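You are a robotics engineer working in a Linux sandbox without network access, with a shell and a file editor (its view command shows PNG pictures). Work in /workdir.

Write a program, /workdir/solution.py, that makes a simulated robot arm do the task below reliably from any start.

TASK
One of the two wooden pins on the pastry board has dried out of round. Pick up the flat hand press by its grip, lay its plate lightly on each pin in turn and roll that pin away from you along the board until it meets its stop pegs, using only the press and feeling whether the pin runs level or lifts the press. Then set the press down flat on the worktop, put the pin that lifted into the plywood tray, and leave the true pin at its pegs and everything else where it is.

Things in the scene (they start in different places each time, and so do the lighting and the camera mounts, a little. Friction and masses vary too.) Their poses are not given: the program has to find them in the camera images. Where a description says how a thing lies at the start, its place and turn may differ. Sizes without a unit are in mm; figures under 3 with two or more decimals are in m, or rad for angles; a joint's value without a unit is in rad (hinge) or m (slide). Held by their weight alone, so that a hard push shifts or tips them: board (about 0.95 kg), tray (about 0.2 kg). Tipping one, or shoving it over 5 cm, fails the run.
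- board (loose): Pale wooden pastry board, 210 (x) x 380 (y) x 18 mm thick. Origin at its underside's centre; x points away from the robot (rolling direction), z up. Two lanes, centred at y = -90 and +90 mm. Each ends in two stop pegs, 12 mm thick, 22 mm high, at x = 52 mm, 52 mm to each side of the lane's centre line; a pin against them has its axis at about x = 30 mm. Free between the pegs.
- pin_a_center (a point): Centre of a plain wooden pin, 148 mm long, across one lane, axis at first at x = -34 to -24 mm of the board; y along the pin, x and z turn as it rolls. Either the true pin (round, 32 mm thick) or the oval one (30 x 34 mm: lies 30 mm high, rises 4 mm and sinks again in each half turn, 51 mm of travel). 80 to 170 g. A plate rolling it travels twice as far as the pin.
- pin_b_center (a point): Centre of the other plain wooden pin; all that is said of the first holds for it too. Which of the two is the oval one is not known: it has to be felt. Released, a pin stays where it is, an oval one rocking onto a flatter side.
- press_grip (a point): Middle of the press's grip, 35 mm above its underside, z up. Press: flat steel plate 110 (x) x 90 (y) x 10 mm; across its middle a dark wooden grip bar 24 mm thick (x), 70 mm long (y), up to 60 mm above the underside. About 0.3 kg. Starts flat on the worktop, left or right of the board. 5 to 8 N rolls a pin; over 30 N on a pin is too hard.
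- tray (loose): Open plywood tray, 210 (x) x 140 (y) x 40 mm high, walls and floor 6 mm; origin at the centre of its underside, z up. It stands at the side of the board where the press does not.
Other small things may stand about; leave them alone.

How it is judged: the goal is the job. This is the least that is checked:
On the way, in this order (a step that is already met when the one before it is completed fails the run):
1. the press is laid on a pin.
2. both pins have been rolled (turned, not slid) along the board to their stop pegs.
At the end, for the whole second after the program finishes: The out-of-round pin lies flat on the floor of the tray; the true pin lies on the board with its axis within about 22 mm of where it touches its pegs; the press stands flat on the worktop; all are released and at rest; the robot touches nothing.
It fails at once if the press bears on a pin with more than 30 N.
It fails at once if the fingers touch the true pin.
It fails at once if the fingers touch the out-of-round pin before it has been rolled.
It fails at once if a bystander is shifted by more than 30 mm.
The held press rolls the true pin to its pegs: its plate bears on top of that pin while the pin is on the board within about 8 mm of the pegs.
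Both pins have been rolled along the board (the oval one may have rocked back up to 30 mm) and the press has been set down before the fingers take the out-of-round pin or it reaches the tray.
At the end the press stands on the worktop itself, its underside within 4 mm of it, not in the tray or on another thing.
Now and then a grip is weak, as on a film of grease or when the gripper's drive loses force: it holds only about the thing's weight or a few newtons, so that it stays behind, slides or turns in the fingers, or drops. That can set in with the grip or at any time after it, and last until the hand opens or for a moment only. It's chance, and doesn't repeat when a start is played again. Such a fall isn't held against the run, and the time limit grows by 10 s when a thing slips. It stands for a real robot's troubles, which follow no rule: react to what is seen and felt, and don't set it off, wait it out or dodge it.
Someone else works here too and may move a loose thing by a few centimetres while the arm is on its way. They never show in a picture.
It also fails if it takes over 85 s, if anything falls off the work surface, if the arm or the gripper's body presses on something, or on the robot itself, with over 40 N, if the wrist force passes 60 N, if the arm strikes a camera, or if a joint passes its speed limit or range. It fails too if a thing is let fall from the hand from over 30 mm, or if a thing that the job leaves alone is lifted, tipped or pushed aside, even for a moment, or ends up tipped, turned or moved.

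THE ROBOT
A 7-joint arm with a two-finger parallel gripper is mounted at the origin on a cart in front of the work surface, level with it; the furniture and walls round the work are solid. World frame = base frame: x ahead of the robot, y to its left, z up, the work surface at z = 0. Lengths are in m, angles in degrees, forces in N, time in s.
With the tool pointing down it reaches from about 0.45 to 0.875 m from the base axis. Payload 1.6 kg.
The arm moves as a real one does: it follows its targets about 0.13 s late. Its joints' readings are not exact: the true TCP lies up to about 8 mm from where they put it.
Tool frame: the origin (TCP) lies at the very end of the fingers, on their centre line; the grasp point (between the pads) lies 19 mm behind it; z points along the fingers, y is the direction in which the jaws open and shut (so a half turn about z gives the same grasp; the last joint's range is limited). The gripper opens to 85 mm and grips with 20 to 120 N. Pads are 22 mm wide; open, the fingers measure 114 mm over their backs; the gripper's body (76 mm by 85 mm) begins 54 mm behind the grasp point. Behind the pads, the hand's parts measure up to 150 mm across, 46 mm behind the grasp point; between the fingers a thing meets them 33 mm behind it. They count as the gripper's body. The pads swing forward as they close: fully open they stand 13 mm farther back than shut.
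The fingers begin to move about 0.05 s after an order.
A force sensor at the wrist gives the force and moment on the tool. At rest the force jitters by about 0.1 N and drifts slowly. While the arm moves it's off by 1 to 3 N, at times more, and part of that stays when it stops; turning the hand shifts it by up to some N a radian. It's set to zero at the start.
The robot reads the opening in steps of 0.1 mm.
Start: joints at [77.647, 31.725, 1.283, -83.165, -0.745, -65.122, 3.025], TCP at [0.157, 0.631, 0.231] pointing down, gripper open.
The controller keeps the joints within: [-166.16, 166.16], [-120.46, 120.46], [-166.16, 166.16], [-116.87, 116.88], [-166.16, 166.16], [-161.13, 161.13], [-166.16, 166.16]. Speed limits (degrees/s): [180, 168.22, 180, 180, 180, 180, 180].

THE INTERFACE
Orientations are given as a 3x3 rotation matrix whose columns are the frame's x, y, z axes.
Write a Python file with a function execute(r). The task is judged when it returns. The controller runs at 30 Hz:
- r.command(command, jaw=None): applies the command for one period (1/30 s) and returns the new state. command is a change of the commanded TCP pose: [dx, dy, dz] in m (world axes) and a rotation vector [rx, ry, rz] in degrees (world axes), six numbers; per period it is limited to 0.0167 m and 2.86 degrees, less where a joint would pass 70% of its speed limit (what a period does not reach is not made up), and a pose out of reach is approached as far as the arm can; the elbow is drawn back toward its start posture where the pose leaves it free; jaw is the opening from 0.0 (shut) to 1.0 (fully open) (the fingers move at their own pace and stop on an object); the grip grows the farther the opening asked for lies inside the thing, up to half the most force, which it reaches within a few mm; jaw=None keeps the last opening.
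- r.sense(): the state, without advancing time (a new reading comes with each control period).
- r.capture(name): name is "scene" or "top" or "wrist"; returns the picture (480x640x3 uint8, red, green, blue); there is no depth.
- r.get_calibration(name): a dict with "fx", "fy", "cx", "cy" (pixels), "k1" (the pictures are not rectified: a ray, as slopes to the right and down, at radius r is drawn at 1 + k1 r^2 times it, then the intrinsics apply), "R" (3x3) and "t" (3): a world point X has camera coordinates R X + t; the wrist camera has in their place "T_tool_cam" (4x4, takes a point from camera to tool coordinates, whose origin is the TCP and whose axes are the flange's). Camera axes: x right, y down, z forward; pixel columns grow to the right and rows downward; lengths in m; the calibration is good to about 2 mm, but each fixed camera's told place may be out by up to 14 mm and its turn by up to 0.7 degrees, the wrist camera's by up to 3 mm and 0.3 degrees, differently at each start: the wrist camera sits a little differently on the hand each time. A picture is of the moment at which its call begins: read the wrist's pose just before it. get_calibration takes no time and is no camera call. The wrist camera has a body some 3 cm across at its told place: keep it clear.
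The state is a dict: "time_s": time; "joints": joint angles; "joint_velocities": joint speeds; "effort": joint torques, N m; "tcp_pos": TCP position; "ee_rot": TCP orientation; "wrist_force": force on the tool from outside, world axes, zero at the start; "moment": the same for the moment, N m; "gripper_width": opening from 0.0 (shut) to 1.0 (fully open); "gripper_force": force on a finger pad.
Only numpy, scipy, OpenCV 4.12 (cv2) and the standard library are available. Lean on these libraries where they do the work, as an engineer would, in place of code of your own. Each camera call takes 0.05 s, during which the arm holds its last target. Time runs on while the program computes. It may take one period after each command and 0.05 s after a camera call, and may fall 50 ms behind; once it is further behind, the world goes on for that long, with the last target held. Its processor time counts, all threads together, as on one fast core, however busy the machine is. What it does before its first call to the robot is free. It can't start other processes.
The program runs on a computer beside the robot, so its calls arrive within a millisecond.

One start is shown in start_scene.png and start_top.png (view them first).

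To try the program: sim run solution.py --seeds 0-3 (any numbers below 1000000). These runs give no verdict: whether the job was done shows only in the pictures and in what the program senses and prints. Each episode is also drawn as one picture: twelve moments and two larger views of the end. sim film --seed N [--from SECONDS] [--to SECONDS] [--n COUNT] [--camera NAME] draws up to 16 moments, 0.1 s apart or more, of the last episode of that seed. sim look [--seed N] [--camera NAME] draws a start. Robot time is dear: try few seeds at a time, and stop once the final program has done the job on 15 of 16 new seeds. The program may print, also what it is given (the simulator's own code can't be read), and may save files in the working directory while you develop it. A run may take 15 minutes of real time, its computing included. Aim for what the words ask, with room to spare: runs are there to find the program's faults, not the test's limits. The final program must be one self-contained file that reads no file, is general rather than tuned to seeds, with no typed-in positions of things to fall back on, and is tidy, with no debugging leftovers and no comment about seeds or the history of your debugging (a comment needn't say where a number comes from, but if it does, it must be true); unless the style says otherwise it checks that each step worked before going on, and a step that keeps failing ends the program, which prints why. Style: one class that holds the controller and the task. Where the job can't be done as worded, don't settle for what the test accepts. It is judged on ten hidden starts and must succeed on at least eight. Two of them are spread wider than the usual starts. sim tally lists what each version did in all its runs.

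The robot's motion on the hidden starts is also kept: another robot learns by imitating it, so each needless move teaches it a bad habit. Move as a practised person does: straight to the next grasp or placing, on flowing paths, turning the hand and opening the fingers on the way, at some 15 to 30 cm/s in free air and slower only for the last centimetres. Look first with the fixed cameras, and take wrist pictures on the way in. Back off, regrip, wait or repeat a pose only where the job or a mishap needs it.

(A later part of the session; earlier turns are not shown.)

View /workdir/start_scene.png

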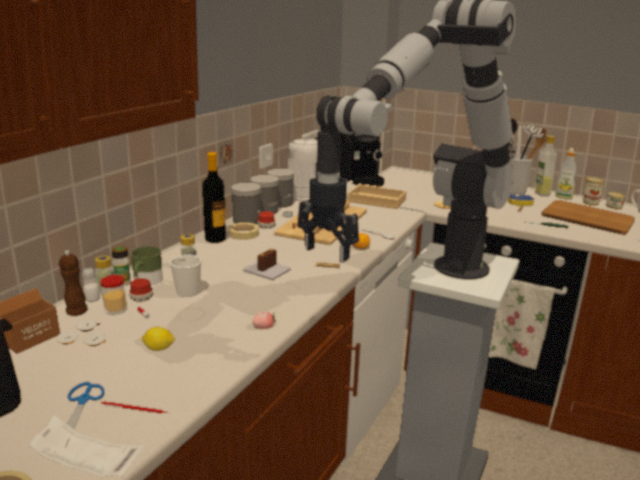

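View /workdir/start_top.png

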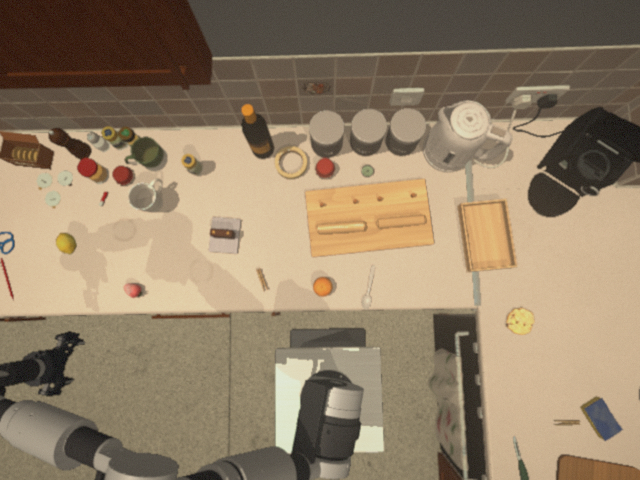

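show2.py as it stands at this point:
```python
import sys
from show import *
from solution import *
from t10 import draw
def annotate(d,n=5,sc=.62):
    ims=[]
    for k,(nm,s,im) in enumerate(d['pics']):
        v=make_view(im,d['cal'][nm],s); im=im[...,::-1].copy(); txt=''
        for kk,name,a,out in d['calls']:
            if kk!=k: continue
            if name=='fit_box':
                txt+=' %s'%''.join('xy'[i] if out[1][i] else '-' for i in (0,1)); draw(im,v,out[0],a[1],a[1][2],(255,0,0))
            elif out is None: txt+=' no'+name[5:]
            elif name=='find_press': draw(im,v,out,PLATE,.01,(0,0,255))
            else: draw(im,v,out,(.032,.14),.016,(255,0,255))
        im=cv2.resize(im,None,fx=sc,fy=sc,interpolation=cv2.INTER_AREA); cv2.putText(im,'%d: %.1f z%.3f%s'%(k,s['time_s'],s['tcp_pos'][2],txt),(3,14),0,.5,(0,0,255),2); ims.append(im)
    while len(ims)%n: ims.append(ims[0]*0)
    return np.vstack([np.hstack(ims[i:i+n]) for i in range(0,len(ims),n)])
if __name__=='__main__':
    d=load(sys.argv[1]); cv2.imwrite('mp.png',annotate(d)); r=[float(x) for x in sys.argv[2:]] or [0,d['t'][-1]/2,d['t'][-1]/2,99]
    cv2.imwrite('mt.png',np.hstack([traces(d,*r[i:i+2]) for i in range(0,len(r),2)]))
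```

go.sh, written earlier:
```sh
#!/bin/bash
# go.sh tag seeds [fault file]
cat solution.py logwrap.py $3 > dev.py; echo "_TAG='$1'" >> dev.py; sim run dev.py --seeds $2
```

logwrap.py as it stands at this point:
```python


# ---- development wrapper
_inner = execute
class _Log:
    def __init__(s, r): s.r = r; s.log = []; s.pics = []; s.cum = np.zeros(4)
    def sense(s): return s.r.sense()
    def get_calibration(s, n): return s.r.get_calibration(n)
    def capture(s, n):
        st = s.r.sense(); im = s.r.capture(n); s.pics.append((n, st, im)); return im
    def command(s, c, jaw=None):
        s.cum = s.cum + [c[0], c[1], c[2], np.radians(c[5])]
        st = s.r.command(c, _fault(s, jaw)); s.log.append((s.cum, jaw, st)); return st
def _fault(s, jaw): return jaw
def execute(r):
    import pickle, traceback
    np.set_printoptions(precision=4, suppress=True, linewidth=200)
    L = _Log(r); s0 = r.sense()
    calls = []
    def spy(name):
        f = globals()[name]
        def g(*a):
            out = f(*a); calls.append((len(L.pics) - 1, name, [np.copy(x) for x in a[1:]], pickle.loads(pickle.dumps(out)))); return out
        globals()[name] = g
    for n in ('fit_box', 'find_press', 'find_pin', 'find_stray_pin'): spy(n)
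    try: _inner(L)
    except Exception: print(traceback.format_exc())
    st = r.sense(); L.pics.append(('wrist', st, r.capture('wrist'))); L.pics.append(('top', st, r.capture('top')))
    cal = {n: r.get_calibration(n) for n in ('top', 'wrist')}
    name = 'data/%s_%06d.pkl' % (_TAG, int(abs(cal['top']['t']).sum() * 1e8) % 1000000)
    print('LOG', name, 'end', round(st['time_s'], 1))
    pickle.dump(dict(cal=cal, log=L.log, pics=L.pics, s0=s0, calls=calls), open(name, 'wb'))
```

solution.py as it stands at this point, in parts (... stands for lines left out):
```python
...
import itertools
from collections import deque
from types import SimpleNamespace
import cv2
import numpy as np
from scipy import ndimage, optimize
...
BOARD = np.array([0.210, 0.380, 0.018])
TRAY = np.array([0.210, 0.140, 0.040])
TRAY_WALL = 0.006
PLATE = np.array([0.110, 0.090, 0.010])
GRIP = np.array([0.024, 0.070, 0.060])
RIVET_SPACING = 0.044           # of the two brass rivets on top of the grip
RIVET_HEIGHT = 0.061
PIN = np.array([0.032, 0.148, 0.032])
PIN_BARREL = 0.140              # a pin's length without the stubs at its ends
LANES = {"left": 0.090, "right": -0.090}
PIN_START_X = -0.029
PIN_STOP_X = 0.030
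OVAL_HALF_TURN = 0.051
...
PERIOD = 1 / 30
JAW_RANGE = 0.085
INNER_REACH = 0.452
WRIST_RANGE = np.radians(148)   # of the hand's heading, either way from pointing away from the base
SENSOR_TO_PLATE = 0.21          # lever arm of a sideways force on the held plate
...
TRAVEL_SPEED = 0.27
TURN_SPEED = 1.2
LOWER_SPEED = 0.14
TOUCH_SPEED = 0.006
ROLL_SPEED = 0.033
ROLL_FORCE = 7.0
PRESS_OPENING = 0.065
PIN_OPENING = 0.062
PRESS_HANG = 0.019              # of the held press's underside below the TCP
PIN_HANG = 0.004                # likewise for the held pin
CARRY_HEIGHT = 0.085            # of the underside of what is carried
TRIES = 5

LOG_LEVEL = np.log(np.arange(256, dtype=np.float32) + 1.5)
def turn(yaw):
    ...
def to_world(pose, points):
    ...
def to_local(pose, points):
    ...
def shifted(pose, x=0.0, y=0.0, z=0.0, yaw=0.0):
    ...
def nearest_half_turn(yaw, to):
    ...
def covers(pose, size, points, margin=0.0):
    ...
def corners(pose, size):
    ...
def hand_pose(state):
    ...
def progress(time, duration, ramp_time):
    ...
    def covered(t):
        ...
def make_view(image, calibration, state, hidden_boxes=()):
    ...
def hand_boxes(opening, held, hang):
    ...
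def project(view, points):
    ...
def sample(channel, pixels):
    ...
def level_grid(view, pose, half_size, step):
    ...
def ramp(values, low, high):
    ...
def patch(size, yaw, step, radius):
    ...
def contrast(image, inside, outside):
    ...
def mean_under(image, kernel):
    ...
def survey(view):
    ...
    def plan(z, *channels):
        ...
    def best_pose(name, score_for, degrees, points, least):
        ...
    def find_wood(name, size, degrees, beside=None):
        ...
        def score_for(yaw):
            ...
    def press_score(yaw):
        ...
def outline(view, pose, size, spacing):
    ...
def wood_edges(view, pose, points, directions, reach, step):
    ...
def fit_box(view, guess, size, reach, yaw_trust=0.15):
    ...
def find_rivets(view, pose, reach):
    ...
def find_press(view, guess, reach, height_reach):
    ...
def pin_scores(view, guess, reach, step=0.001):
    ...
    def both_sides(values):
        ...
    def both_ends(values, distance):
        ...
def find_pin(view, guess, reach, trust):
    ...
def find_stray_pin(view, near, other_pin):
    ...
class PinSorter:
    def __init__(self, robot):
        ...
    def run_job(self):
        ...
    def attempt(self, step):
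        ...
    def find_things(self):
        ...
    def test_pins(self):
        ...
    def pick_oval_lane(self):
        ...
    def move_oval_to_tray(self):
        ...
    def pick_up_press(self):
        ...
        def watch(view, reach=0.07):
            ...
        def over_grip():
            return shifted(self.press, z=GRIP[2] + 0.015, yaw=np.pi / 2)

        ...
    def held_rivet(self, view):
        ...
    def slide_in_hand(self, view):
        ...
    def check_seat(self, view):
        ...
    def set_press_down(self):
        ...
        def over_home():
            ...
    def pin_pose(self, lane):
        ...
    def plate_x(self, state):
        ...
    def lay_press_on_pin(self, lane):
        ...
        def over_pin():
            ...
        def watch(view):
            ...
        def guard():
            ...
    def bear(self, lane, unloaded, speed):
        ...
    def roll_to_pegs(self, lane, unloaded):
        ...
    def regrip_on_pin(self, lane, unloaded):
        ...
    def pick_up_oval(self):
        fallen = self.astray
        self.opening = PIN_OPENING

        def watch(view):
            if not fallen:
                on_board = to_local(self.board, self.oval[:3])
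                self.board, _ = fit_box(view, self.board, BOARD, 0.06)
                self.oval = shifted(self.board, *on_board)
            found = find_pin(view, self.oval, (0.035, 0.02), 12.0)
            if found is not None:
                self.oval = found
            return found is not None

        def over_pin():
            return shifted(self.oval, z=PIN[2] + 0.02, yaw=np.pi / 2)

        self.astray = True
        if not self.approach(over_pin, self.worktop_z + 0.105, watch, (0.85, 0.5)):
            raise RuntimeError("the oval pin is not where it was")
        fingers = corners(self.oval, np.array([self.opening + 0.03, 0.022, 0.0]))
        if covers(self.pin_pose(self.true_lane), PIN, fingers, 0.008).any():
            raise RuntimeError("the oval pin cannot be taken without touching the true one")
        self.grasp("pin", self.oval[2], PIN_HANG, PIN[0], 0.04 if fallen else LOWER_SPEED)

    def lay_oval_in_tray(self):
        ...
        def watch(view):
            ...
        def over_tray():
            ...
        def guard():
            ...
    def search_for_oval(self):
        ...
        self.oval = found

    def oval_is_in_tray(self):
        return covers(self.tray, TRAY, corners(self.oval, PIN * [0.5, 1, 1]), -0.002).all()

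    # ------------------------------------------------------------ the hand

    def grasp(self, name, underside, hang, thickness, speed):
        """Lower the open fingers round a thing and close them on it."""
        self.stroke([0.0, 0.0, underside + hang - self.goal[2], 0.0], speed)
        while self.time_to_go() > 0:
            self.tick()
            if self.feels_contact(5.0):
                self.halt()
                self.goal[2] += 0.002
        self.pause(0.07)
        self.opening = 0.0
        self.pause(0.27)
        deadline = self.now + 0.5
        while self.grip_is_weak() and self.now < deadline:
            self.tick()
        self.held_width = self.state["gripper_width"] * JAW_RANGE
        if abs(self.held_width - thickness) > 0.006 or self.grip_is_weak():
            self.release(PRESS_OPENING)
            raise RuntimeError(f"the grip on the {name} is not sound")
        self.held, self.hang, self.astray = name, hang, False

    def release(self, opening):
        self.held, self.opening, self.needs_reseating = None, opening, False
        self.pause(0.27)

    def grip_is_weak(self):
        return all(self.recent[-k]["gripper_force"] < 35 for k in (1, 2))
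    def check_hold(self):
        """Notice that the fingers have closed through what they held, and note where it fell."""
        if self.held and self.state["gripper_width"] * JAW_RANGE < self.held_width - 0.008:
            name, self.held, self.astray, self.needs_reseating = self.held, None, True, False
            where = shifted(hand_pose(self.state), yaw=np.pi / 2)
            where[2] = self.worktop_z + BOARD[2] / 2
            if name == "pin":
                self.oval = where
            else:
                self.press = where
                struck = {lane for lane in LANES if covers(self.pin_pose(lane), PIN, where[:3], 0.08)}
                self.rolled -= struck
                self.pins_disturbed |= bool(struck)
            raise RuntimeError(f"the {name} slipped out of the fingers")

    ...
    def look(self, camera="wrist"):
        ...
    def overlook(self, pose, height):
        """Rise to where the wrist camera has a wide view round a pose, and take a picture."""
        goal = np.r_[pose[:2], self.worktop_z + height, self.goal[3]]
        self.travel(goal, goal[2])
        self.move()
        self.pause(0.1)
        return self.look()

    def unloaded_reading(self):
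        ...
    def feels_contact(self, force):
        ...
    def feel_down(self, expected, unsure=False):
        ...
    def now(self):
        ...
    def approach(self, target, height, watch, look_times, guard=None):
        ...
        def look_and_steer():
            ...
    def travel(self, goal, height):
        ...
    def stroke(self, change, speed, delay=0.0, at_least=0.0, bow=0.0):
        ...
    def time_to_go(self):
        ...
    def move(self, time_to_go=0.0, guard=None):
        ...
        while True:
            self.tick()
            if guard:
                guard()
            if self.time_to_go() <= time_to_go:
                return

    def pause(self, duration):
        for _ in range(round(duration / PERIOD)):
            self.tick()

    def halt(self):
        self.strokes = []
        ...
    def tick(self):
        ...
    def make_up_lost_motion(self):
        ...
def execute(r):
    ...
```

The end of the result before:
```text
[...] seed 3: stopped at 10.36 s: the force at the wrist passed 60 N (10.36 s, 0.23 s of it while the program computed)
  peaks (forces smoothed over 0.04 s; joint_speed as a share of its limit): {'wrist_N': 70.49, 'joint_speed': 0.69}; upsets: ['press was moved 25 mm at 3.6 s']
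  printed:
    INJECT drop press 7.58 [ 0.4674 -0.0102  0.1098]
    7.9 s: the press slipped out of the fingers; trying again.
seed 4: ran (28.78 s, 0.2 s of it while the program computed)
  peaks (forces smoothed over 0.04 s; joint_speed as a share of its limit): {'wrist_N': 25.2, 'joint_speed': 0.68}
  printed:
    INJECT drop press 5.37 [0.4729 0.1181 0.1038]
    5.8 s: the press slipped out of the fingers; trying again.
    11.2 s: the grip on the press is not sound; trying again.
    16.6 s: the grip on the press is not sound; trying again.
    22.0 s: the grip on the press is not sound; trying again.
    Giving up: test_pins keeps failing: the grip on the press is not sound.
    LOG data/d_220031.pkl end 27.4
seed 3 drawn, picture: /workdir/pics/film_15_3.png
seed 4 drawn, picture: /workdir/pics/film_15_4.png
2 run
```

```bash
cd /workdir; sim film --seed 3 --from 7.5 --to 10.4 --n 12 --camera wrist; python3 show2.py data/d_220031.pkl 5 12 12 18
```

View /workdir/mp.png

View /workdir/mt.png

```text
picture: /workdir/pics/part_0_3.png
```

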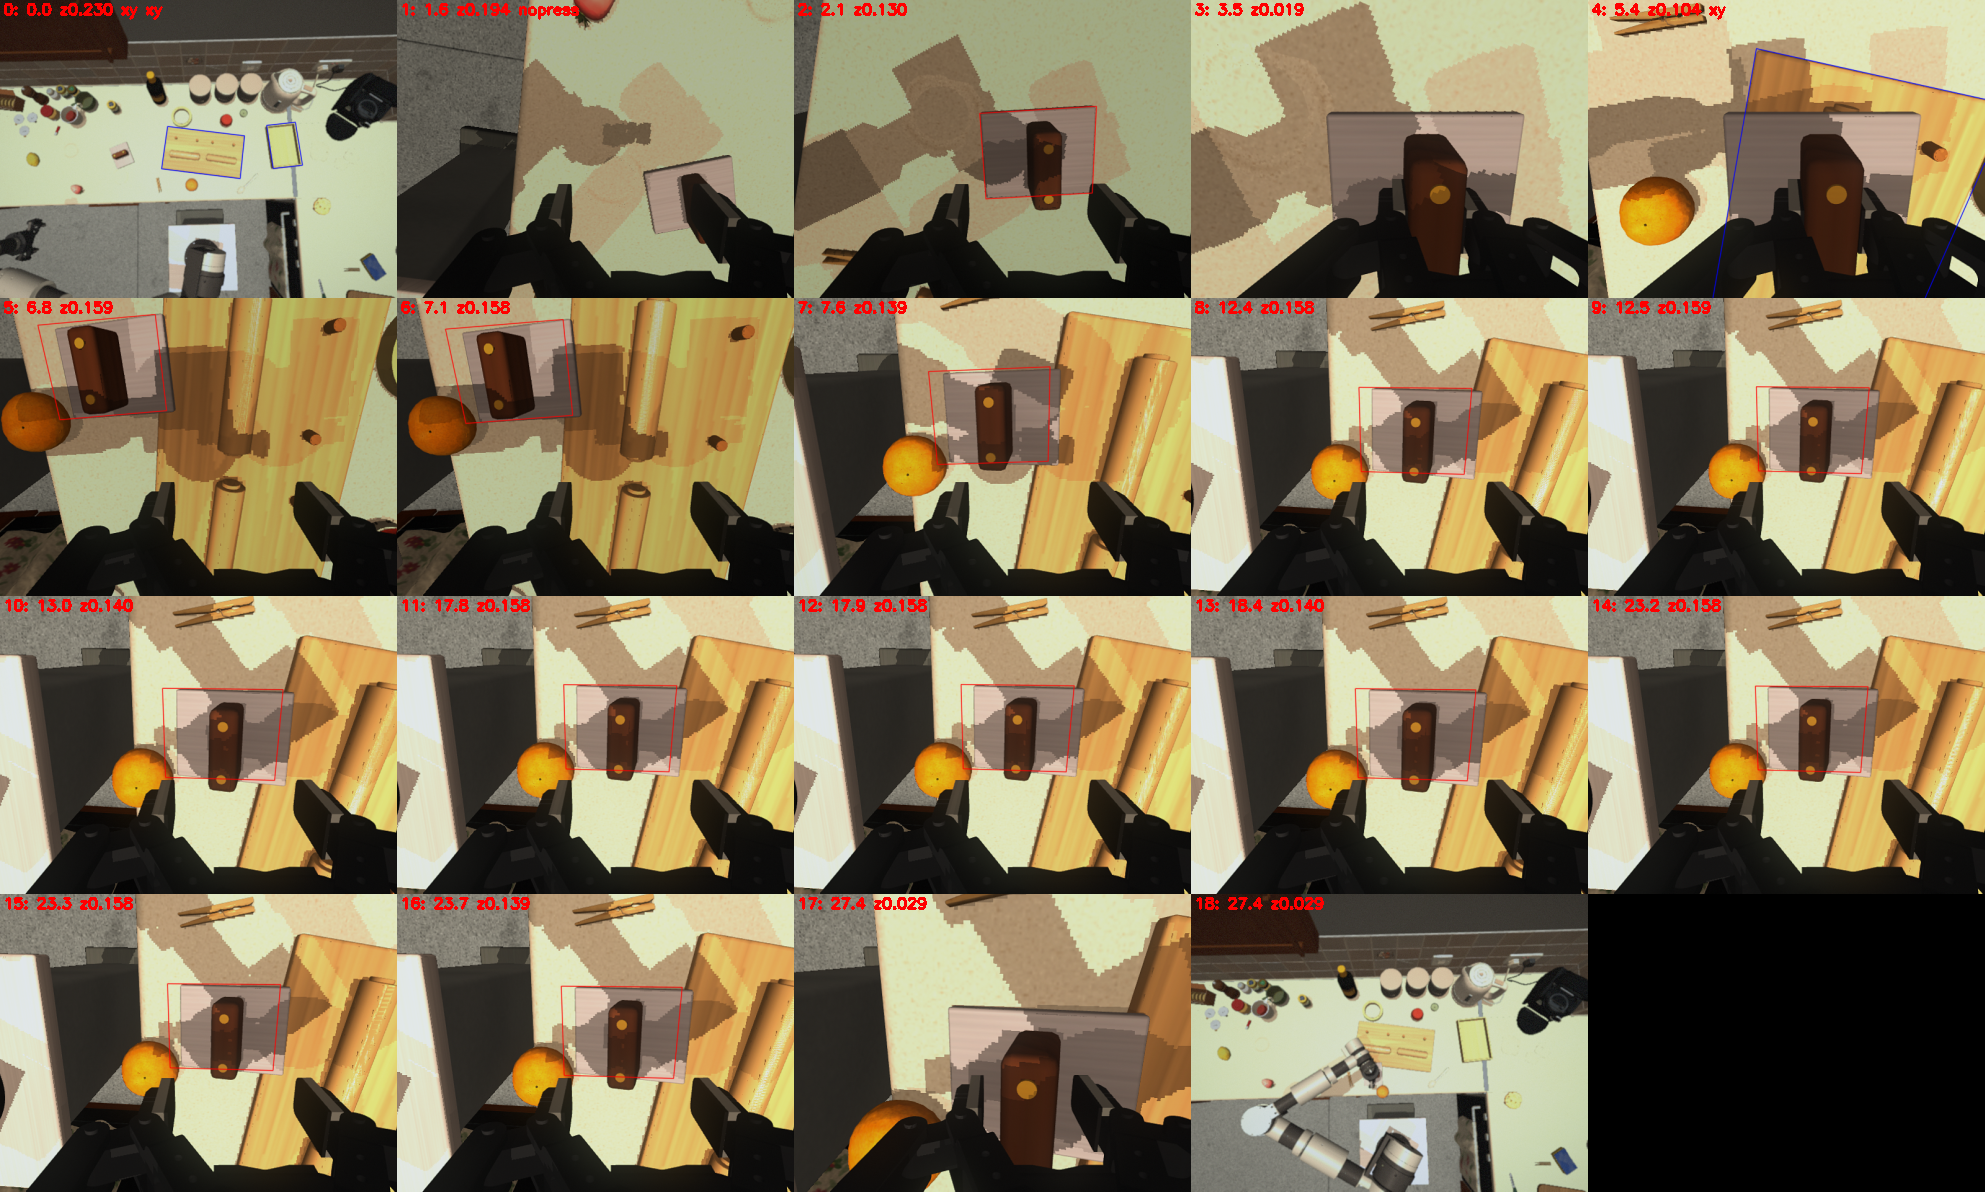

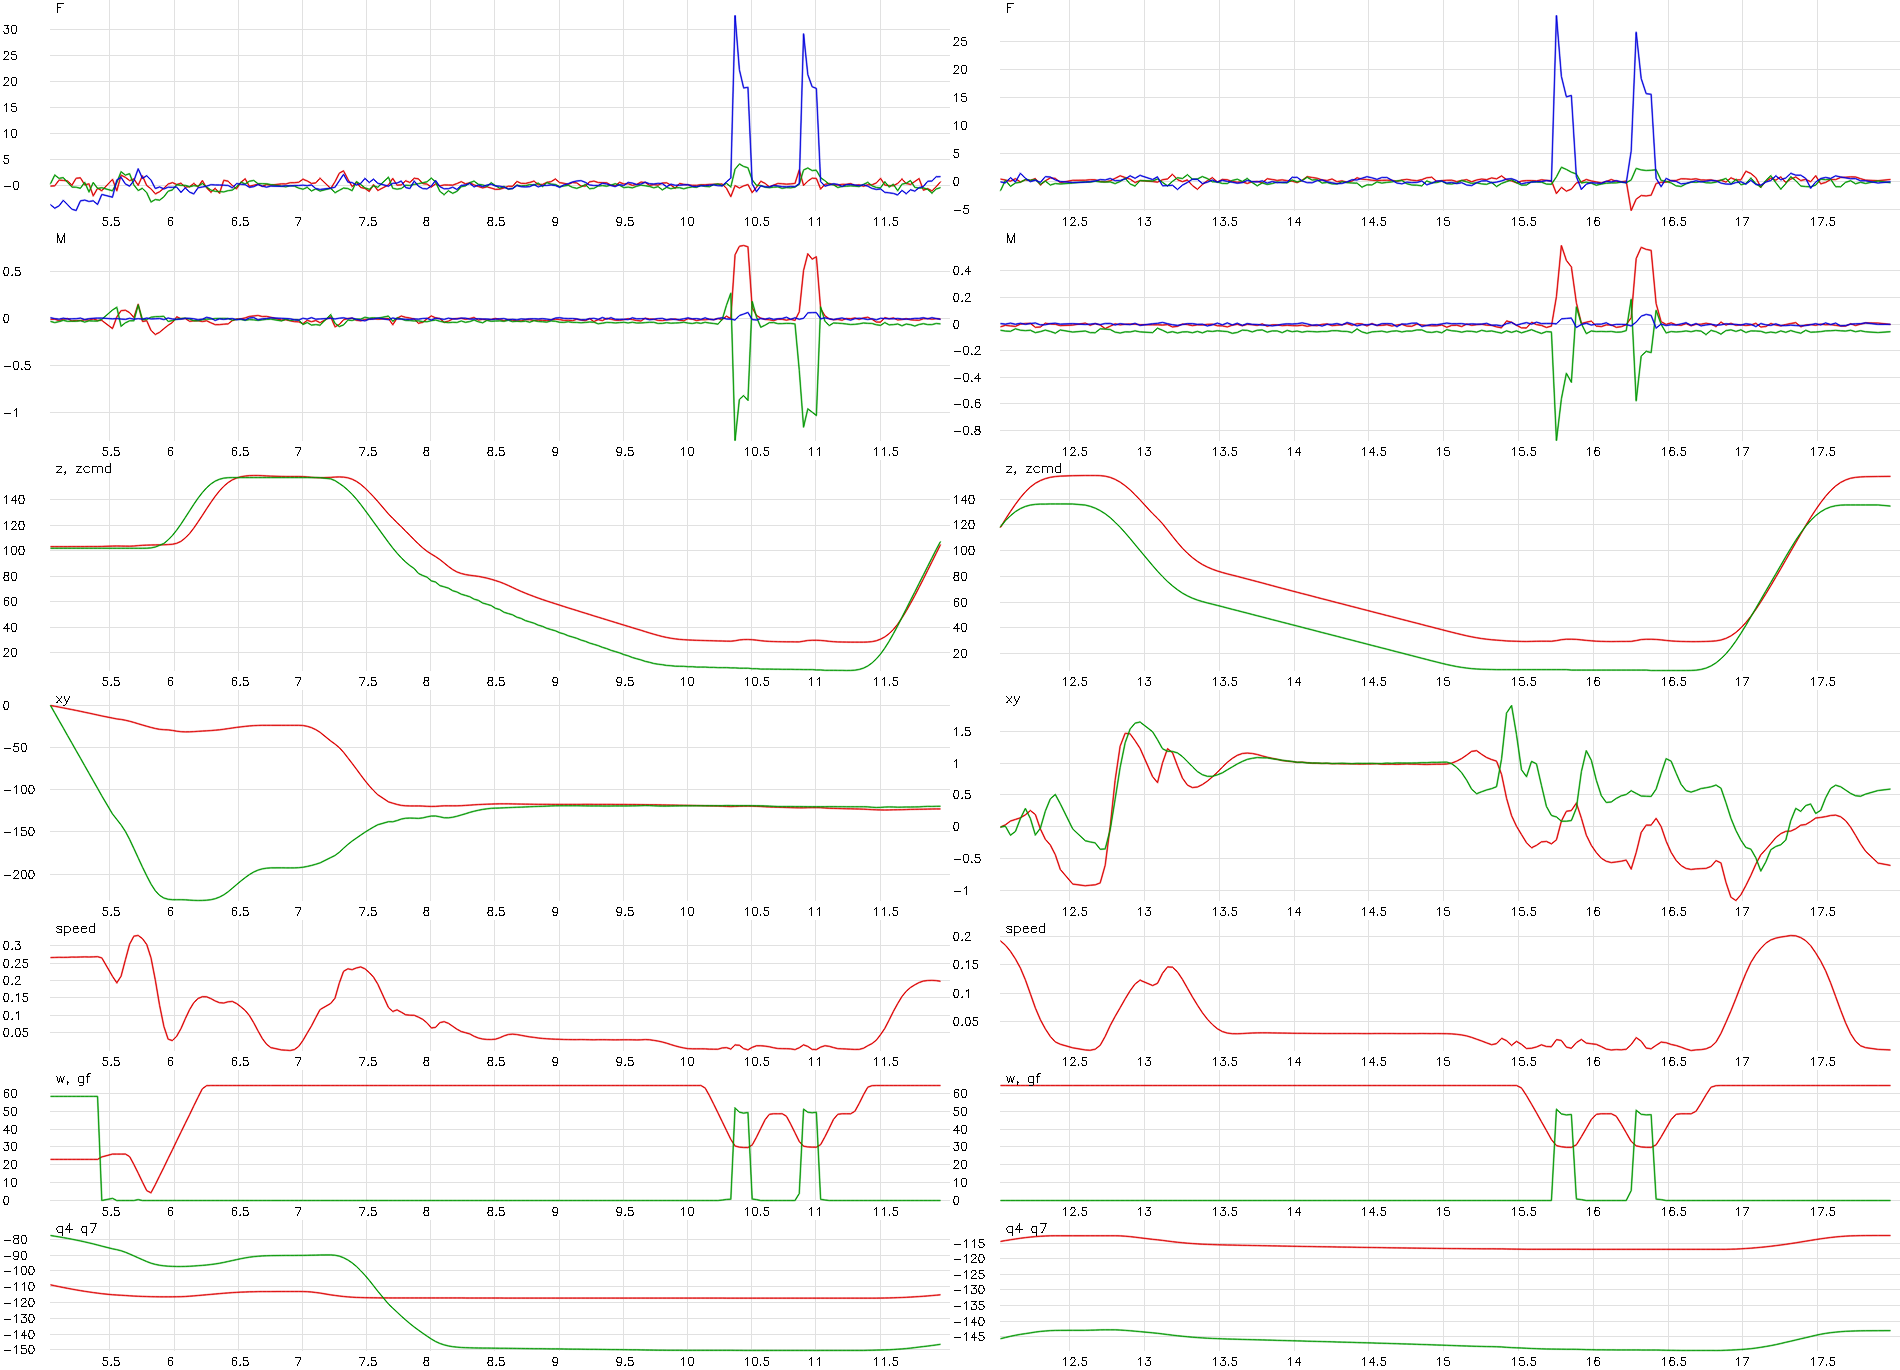

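View /workdir/pics/part_0_3.png

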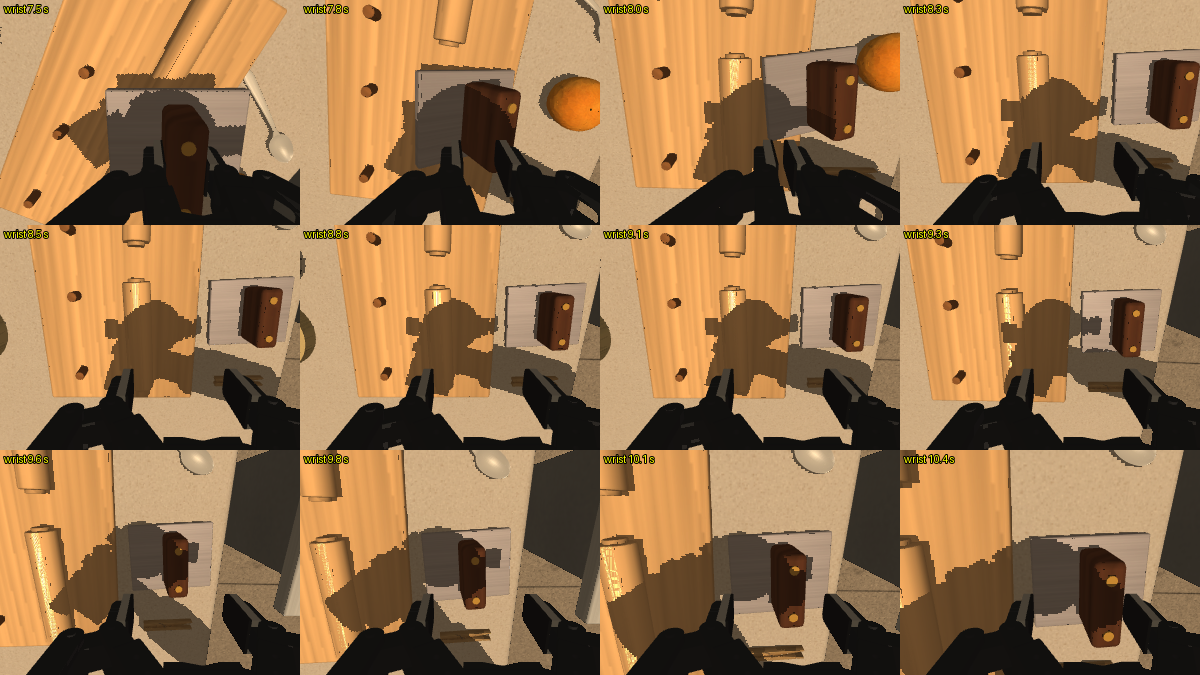

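```bash
cd /workdir; python3 - <<'E'
s=open('solution.py').read()
def rep(a,b,n=1):
    global s
    assert s.count(a)==n,(a,s.count(a)); s=s.replace(a,b)
def between(a,b,new):
    global s
    i=s.index(a); j=s.index(b,i); s=s[:i]+new+s[j:]
rep("PIN_OPENING = 0.062","PIN_OPENING = 0.068")
rep("z=GRIP[2] + 0.015, yaw","z=GRIP[2] + (0.04 if fallen else 0.015), yaw")
rep('''        self.grasp("press", self.press[2], PRESS_HANG, GRIP[0], 0.03 if self.aslant else LOWER_SPEED)
''','''        self.grasp("press", self.press[2], PRESS_HANG, gently=self.aslant)
''')
rep('''PIN_HANG, PIN[0], 0.04 if fallen else LOWER_SPEED)''','''PIN_HANG, gently=fallen)''')
between("    def grasp(self","    def release(",'''    def grasp(self, name, underside, hang, gently):
        """Lower the open fingers round a thing and close them; gently if it may be lying aslant."""
        self.await_arrival()
        drop = underside + hang - self.goal[2]
        if gently:
            quick = self.stroke([0.0, 0.0, min(drop + 0.03, 0.0), 0.0], 0.08)
            self.stroke([0.0, 0.0, max(drop, -0.03), 0.0], 0.02, quick - 0.3)
        else:
            self.stroke([0.0, 0.0, drop, 0.0], LOWER_SPEED)
        while self.time_to_go() > 0:
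            self.tick()
            if self.feels_contact(4.0):
                self.halt()
                self.goal[2] = self.state["tcp_pos"][2] + 0.003
        self.pause(0.07)
        for _ in range(2):
            self.close(gently)
            excess = self.state["gripper_width"] * JAW_RANGE - THICKNESS[name]
            if -0.005 < excess < 0.012 and (gently or not self.grip_is_weak()):
                self.held, self.hang, self.grasp_time, self.astray = name, hang, self.now, False
                return
            self.release(THICKNESS[name] + 0.025)
        raise RuntimeError(f"the grip on the {name} is not sound")

    def close(self, gently):
        """Shut the fingers.  Gently is slowly, with the hand rising if they force the thing down."""
        unloaded = self.unloaded_reading()
        while gently and self.opening > 0.016:
            self.opening -= 0.0015
            push = self.state["wrist_force"][2] - unloaded.force
            self.goal[2] += np.clip(0.001 * (push - 5.0), 0.0, 0.02) * PERIOD
            self.tick()
        self.opening, deadline = 0.0, self.now + 0.6
        while self.state["gripper_force"] < SOUND_GRIP and self.now < deadline:
            self.tick()
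        self.pause(0.07)

''')
rep("self.held_width - 0.008:","THICKNESS[self.held] - 0.008:")
rep("self.held_width = self.grasp_time = 0.0","self.grasp_time = 0.0")
rep("LANES = {","THICKNESS = {\"press\": GRIP[0], \"pin\": PIN[0]}\nLANES = {")
between("        for self.opening in np.linspace","        self.check_seat(self.look())\n        self.has_slid = False",'''        self.close(gently=True)
        self.hang = PRESS_HANG
''')
rep('''        goal = np.r_[pose[:2], self.worktop_z + height, self.goal[3]]
''','''        place = pose[:2] * max(INNER_REACH / np.linalg.norm(pose[:2]), 1.0)
        goal = np.r_[place, self.worktop_z + height, self.goal[3]]
''')
rep('''    def pause(self, duration):''','''    def await_arrival(self):
        """Close to the base the arm has to swing its elbow aside; see that it gets there."""
        if np.linalg.norm(self.goal[:2]) < INNER_REACH - 0.005:
            self.move()
            deadline = self.now + 3.0
            while np.linalg.norm((hand_pose(self.state) - self.goal)[:3]) > 0.005:
                if self.now > deadline:
                    raise RuntimeError("the place is out of reach")
                self.tick()

    def pause(self, duration):''')
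open('solution.py','w').write(s)
s=open('logwrap.py').read()
s=s.replace("except Exception:","except BaseException:").replace("    st = r.sense(); L.pics.append(('wrist', st, r.capture('wrist'))); L.pics.append(('top', st, r.capture('top')))\n    cal = {n: r.get_calibration(n) for n in ('top', 'wrist')}\n","    st = L.log[-1][2] if L.log else s0\n    try: L.pics.append(('wrist', st, r.capture('wrist'))); L.pics.append(('top', st, r.capture('top')))\n    except BaseException: pass\n").replace("s0 = r.sense()\n","s0 = r.sense(); cal = {n: r.get_calibration(n) for n in ('top', 'wrist')}\n")
open('logwrap.py','w').write(s)
E
cp fault1.py fB.py; cat >> fB.py <<'E'
# press falls as it is lifted off the first rolled pin; pin falls on the way to the tray
def _p(dt, p, p0, st):
    if st['moment'][1] > 0.45 and p[2] > 0.05 and p[2] < 0.08 and st['wrist_force'][2] > 2 and p[0] > 0.54: _st['peg'] = 1
    return _st.get('peg') and p[2] > 0.079
_TRIG = dict(press=_p, pin=lambda dt, p, p0, st: np.linalg.norm(p[:2]-p0[:2]) > 0.06)
E
./go.sh e 4 fA.py; ./go.sh f 5,6 fB.py
```

```text
seed 4: ran (75.83 s, 0.46 s of it while the program computed)
  peaks (forces smoothed over 0.04 s; joint_speed as a share of its limit): {'wrist_N': 42.9, 'joint_speed': 0.68}
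  printed:
    INJECT drop press 5.37 [0.4729 0.1181 0.1038]
    5.7 s: the press slipped out of the fingers; trying again.
    26.7 s: the press slides in the fingers; taking a new grip.
    The right pin lifted the press by 1.8 mm over 55 mm.
    39.0 s: the press slides in the fingers; taking a new grip.
    INJECT drop pin 41.47 [0.5104 0.0661 0.0714]
    43.6 s: the press slides in the fingers; taking a new grip.
    The left pin lifted the press by 4.0 mm over 38 mm.
    51.3 s: the press met something 7 mm above the worktop; trying again.
    The left pin is out of round.
    60.2 s: the grip on the pin is not sound; trying again.
    70.9 s: the tray is not to be seen; trying again.
    Done.
    LOG data/e_220031.pkl end 74.4
seed 4 drawn, picture: /workdir/pics/film_16_4.png
1 run
seed 5: ran (64.74 s, 1.36 s of it while the program computed)
  peaks (forces smoothed over 0.04 s; joint_speed as a share of its limit): {'wrist_N': 58.2, 'joint_speed': 0.37}
  printed:
    The left pin lifted the press by 0.3 mm over 132 mm.
    INJECT drop press 14.27 [0.5878 0.0081 0.0805]
    16.4 s: the press slides in the fingers; taking a new grip.
    21.9 s: the press slides in the fingers; taking a new grip.
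    The right pin lifted the press by 1.2 mm over 67 mm.
    29.6 s: the press met something 26 mm above the worktop; trying again.
    The right pin is out of round.
    38.2 s: the grip on the pin is not sound; trying again.
    INJECT drop pin 45.58 [ 0.4567 -0.0967  0.1069]
    46.0 s: the pin slipped out of the fingers; trying again.
    53.5 s: the grip on the pin is not sound; trying again.
    56.2 s: the oval pin cannot be taken without touching the true one; trying again.
    Giving up: move_oval_to_tray keeps failing: the grip on the pin is not sound.
    LOG data/f_251797.pkl end 63.3
seed 6: stopped at 29.34 s: the force at the wrist passed 60 N (29.34 s, 0.15 s of it while the program computed)
  peaks (forces smoothed over 0.04 s; joint_speed as a share of its limit): {'wrist_N': 61.04, 'joint_speed': 0.54}
  printed:
    The right pin lifted the press by 4.2 mm over 116 mm.
    INJECT drop press 11.45 [ 0.5662 -0.0725  0.0801]
    13.7 s: the press slides in the fingers; taking a new grip.
    The left pin lifted the press by 0.5 mm over 42 mm.
    The right pin is out of round.
    Traceback (most recent call last):
      File "/workdir/dev.py", line 973, in execute
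        try: _inner(L)
             ~~~~~~^^^
      File "/workdir/dev.py", line 947, in execute
        PinSorter(r).run_job()
        ~~~~~~~~~~~~~~~~~~~~^^
      File "/workdir/dev.py", line 408, in run_job
        self.attempt(self.move_oval_to_tray)
        ~~~~~~~~~~~~^^^^^^^^^^^^^^^^^^^^^^^^
      File "/workdir/dev.py", line 416, in attempt
        return step()
      File "/workdir/dev.py", line 456, in move_oval_to_tray
        self.pick_up_oval()
        ~~~~~~~~~~~~~~~~~^^
      File "/workdir/dev.py", line 673, in pick_up_oval
        self.grasp("pin", self.oval[2], PIN_HANG, gently=fallen)
        ~~~~~~~~~~^^^^^^^^^^^^^^^^^^^^^^^^^^^^^^^^^^^^^^^^^^^^^^
      File "/workdir/dev.py", line 743, in grasp
        self.release(THICKNESS[name] + 0.025)
        ~~~~~~~~~~~~^^^^^^^^^^^^^^^^^^^^^^^^^
      File "/workdir/dev.py", line 761, in release
        self.pause(0.27)
        ~~~~~~~~~~^^^^^^
      File "/workdir/dev.py", line 913, in pause
        self.tick()
        ~~~~~~~~~^^
      File "/workdir/dev.py", line 931, in tick
        self.state = self.robot.command([*step[:3], 0.0, 0.0, np.degrees(step[3])], self.opening / JAW_RANGE)
                     ~~~~~~~~~~~~~~~~~~^^^^^^^^^^^^^^^^^^^^^^^^^^^^^^^^^^^^^^^^^^^^^^^^^^^^^^^^^^^^^^^^^^^^^^
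      File "/workdir/dev.py", line 960, in command
        st = s.r.command(c, _fault(s, jaw)); s.log.append((s.cum, jaw, st)); return st
    Over: ended
    
    LOG data/f_989330.pkl end 29.3
    Exception ignored in: <_io.TextIOWrapper mode='rw' encoding='UTF-8'>
    Traceback (most recent call last):
    BrokenPipeError: [Errno 32] Broken pipe
seed 5 drawn, picture: /workdir/pics/film_18_5.png
seed 6 drawn, picture: /workdir/pics/film_18_6.png
2 run
```

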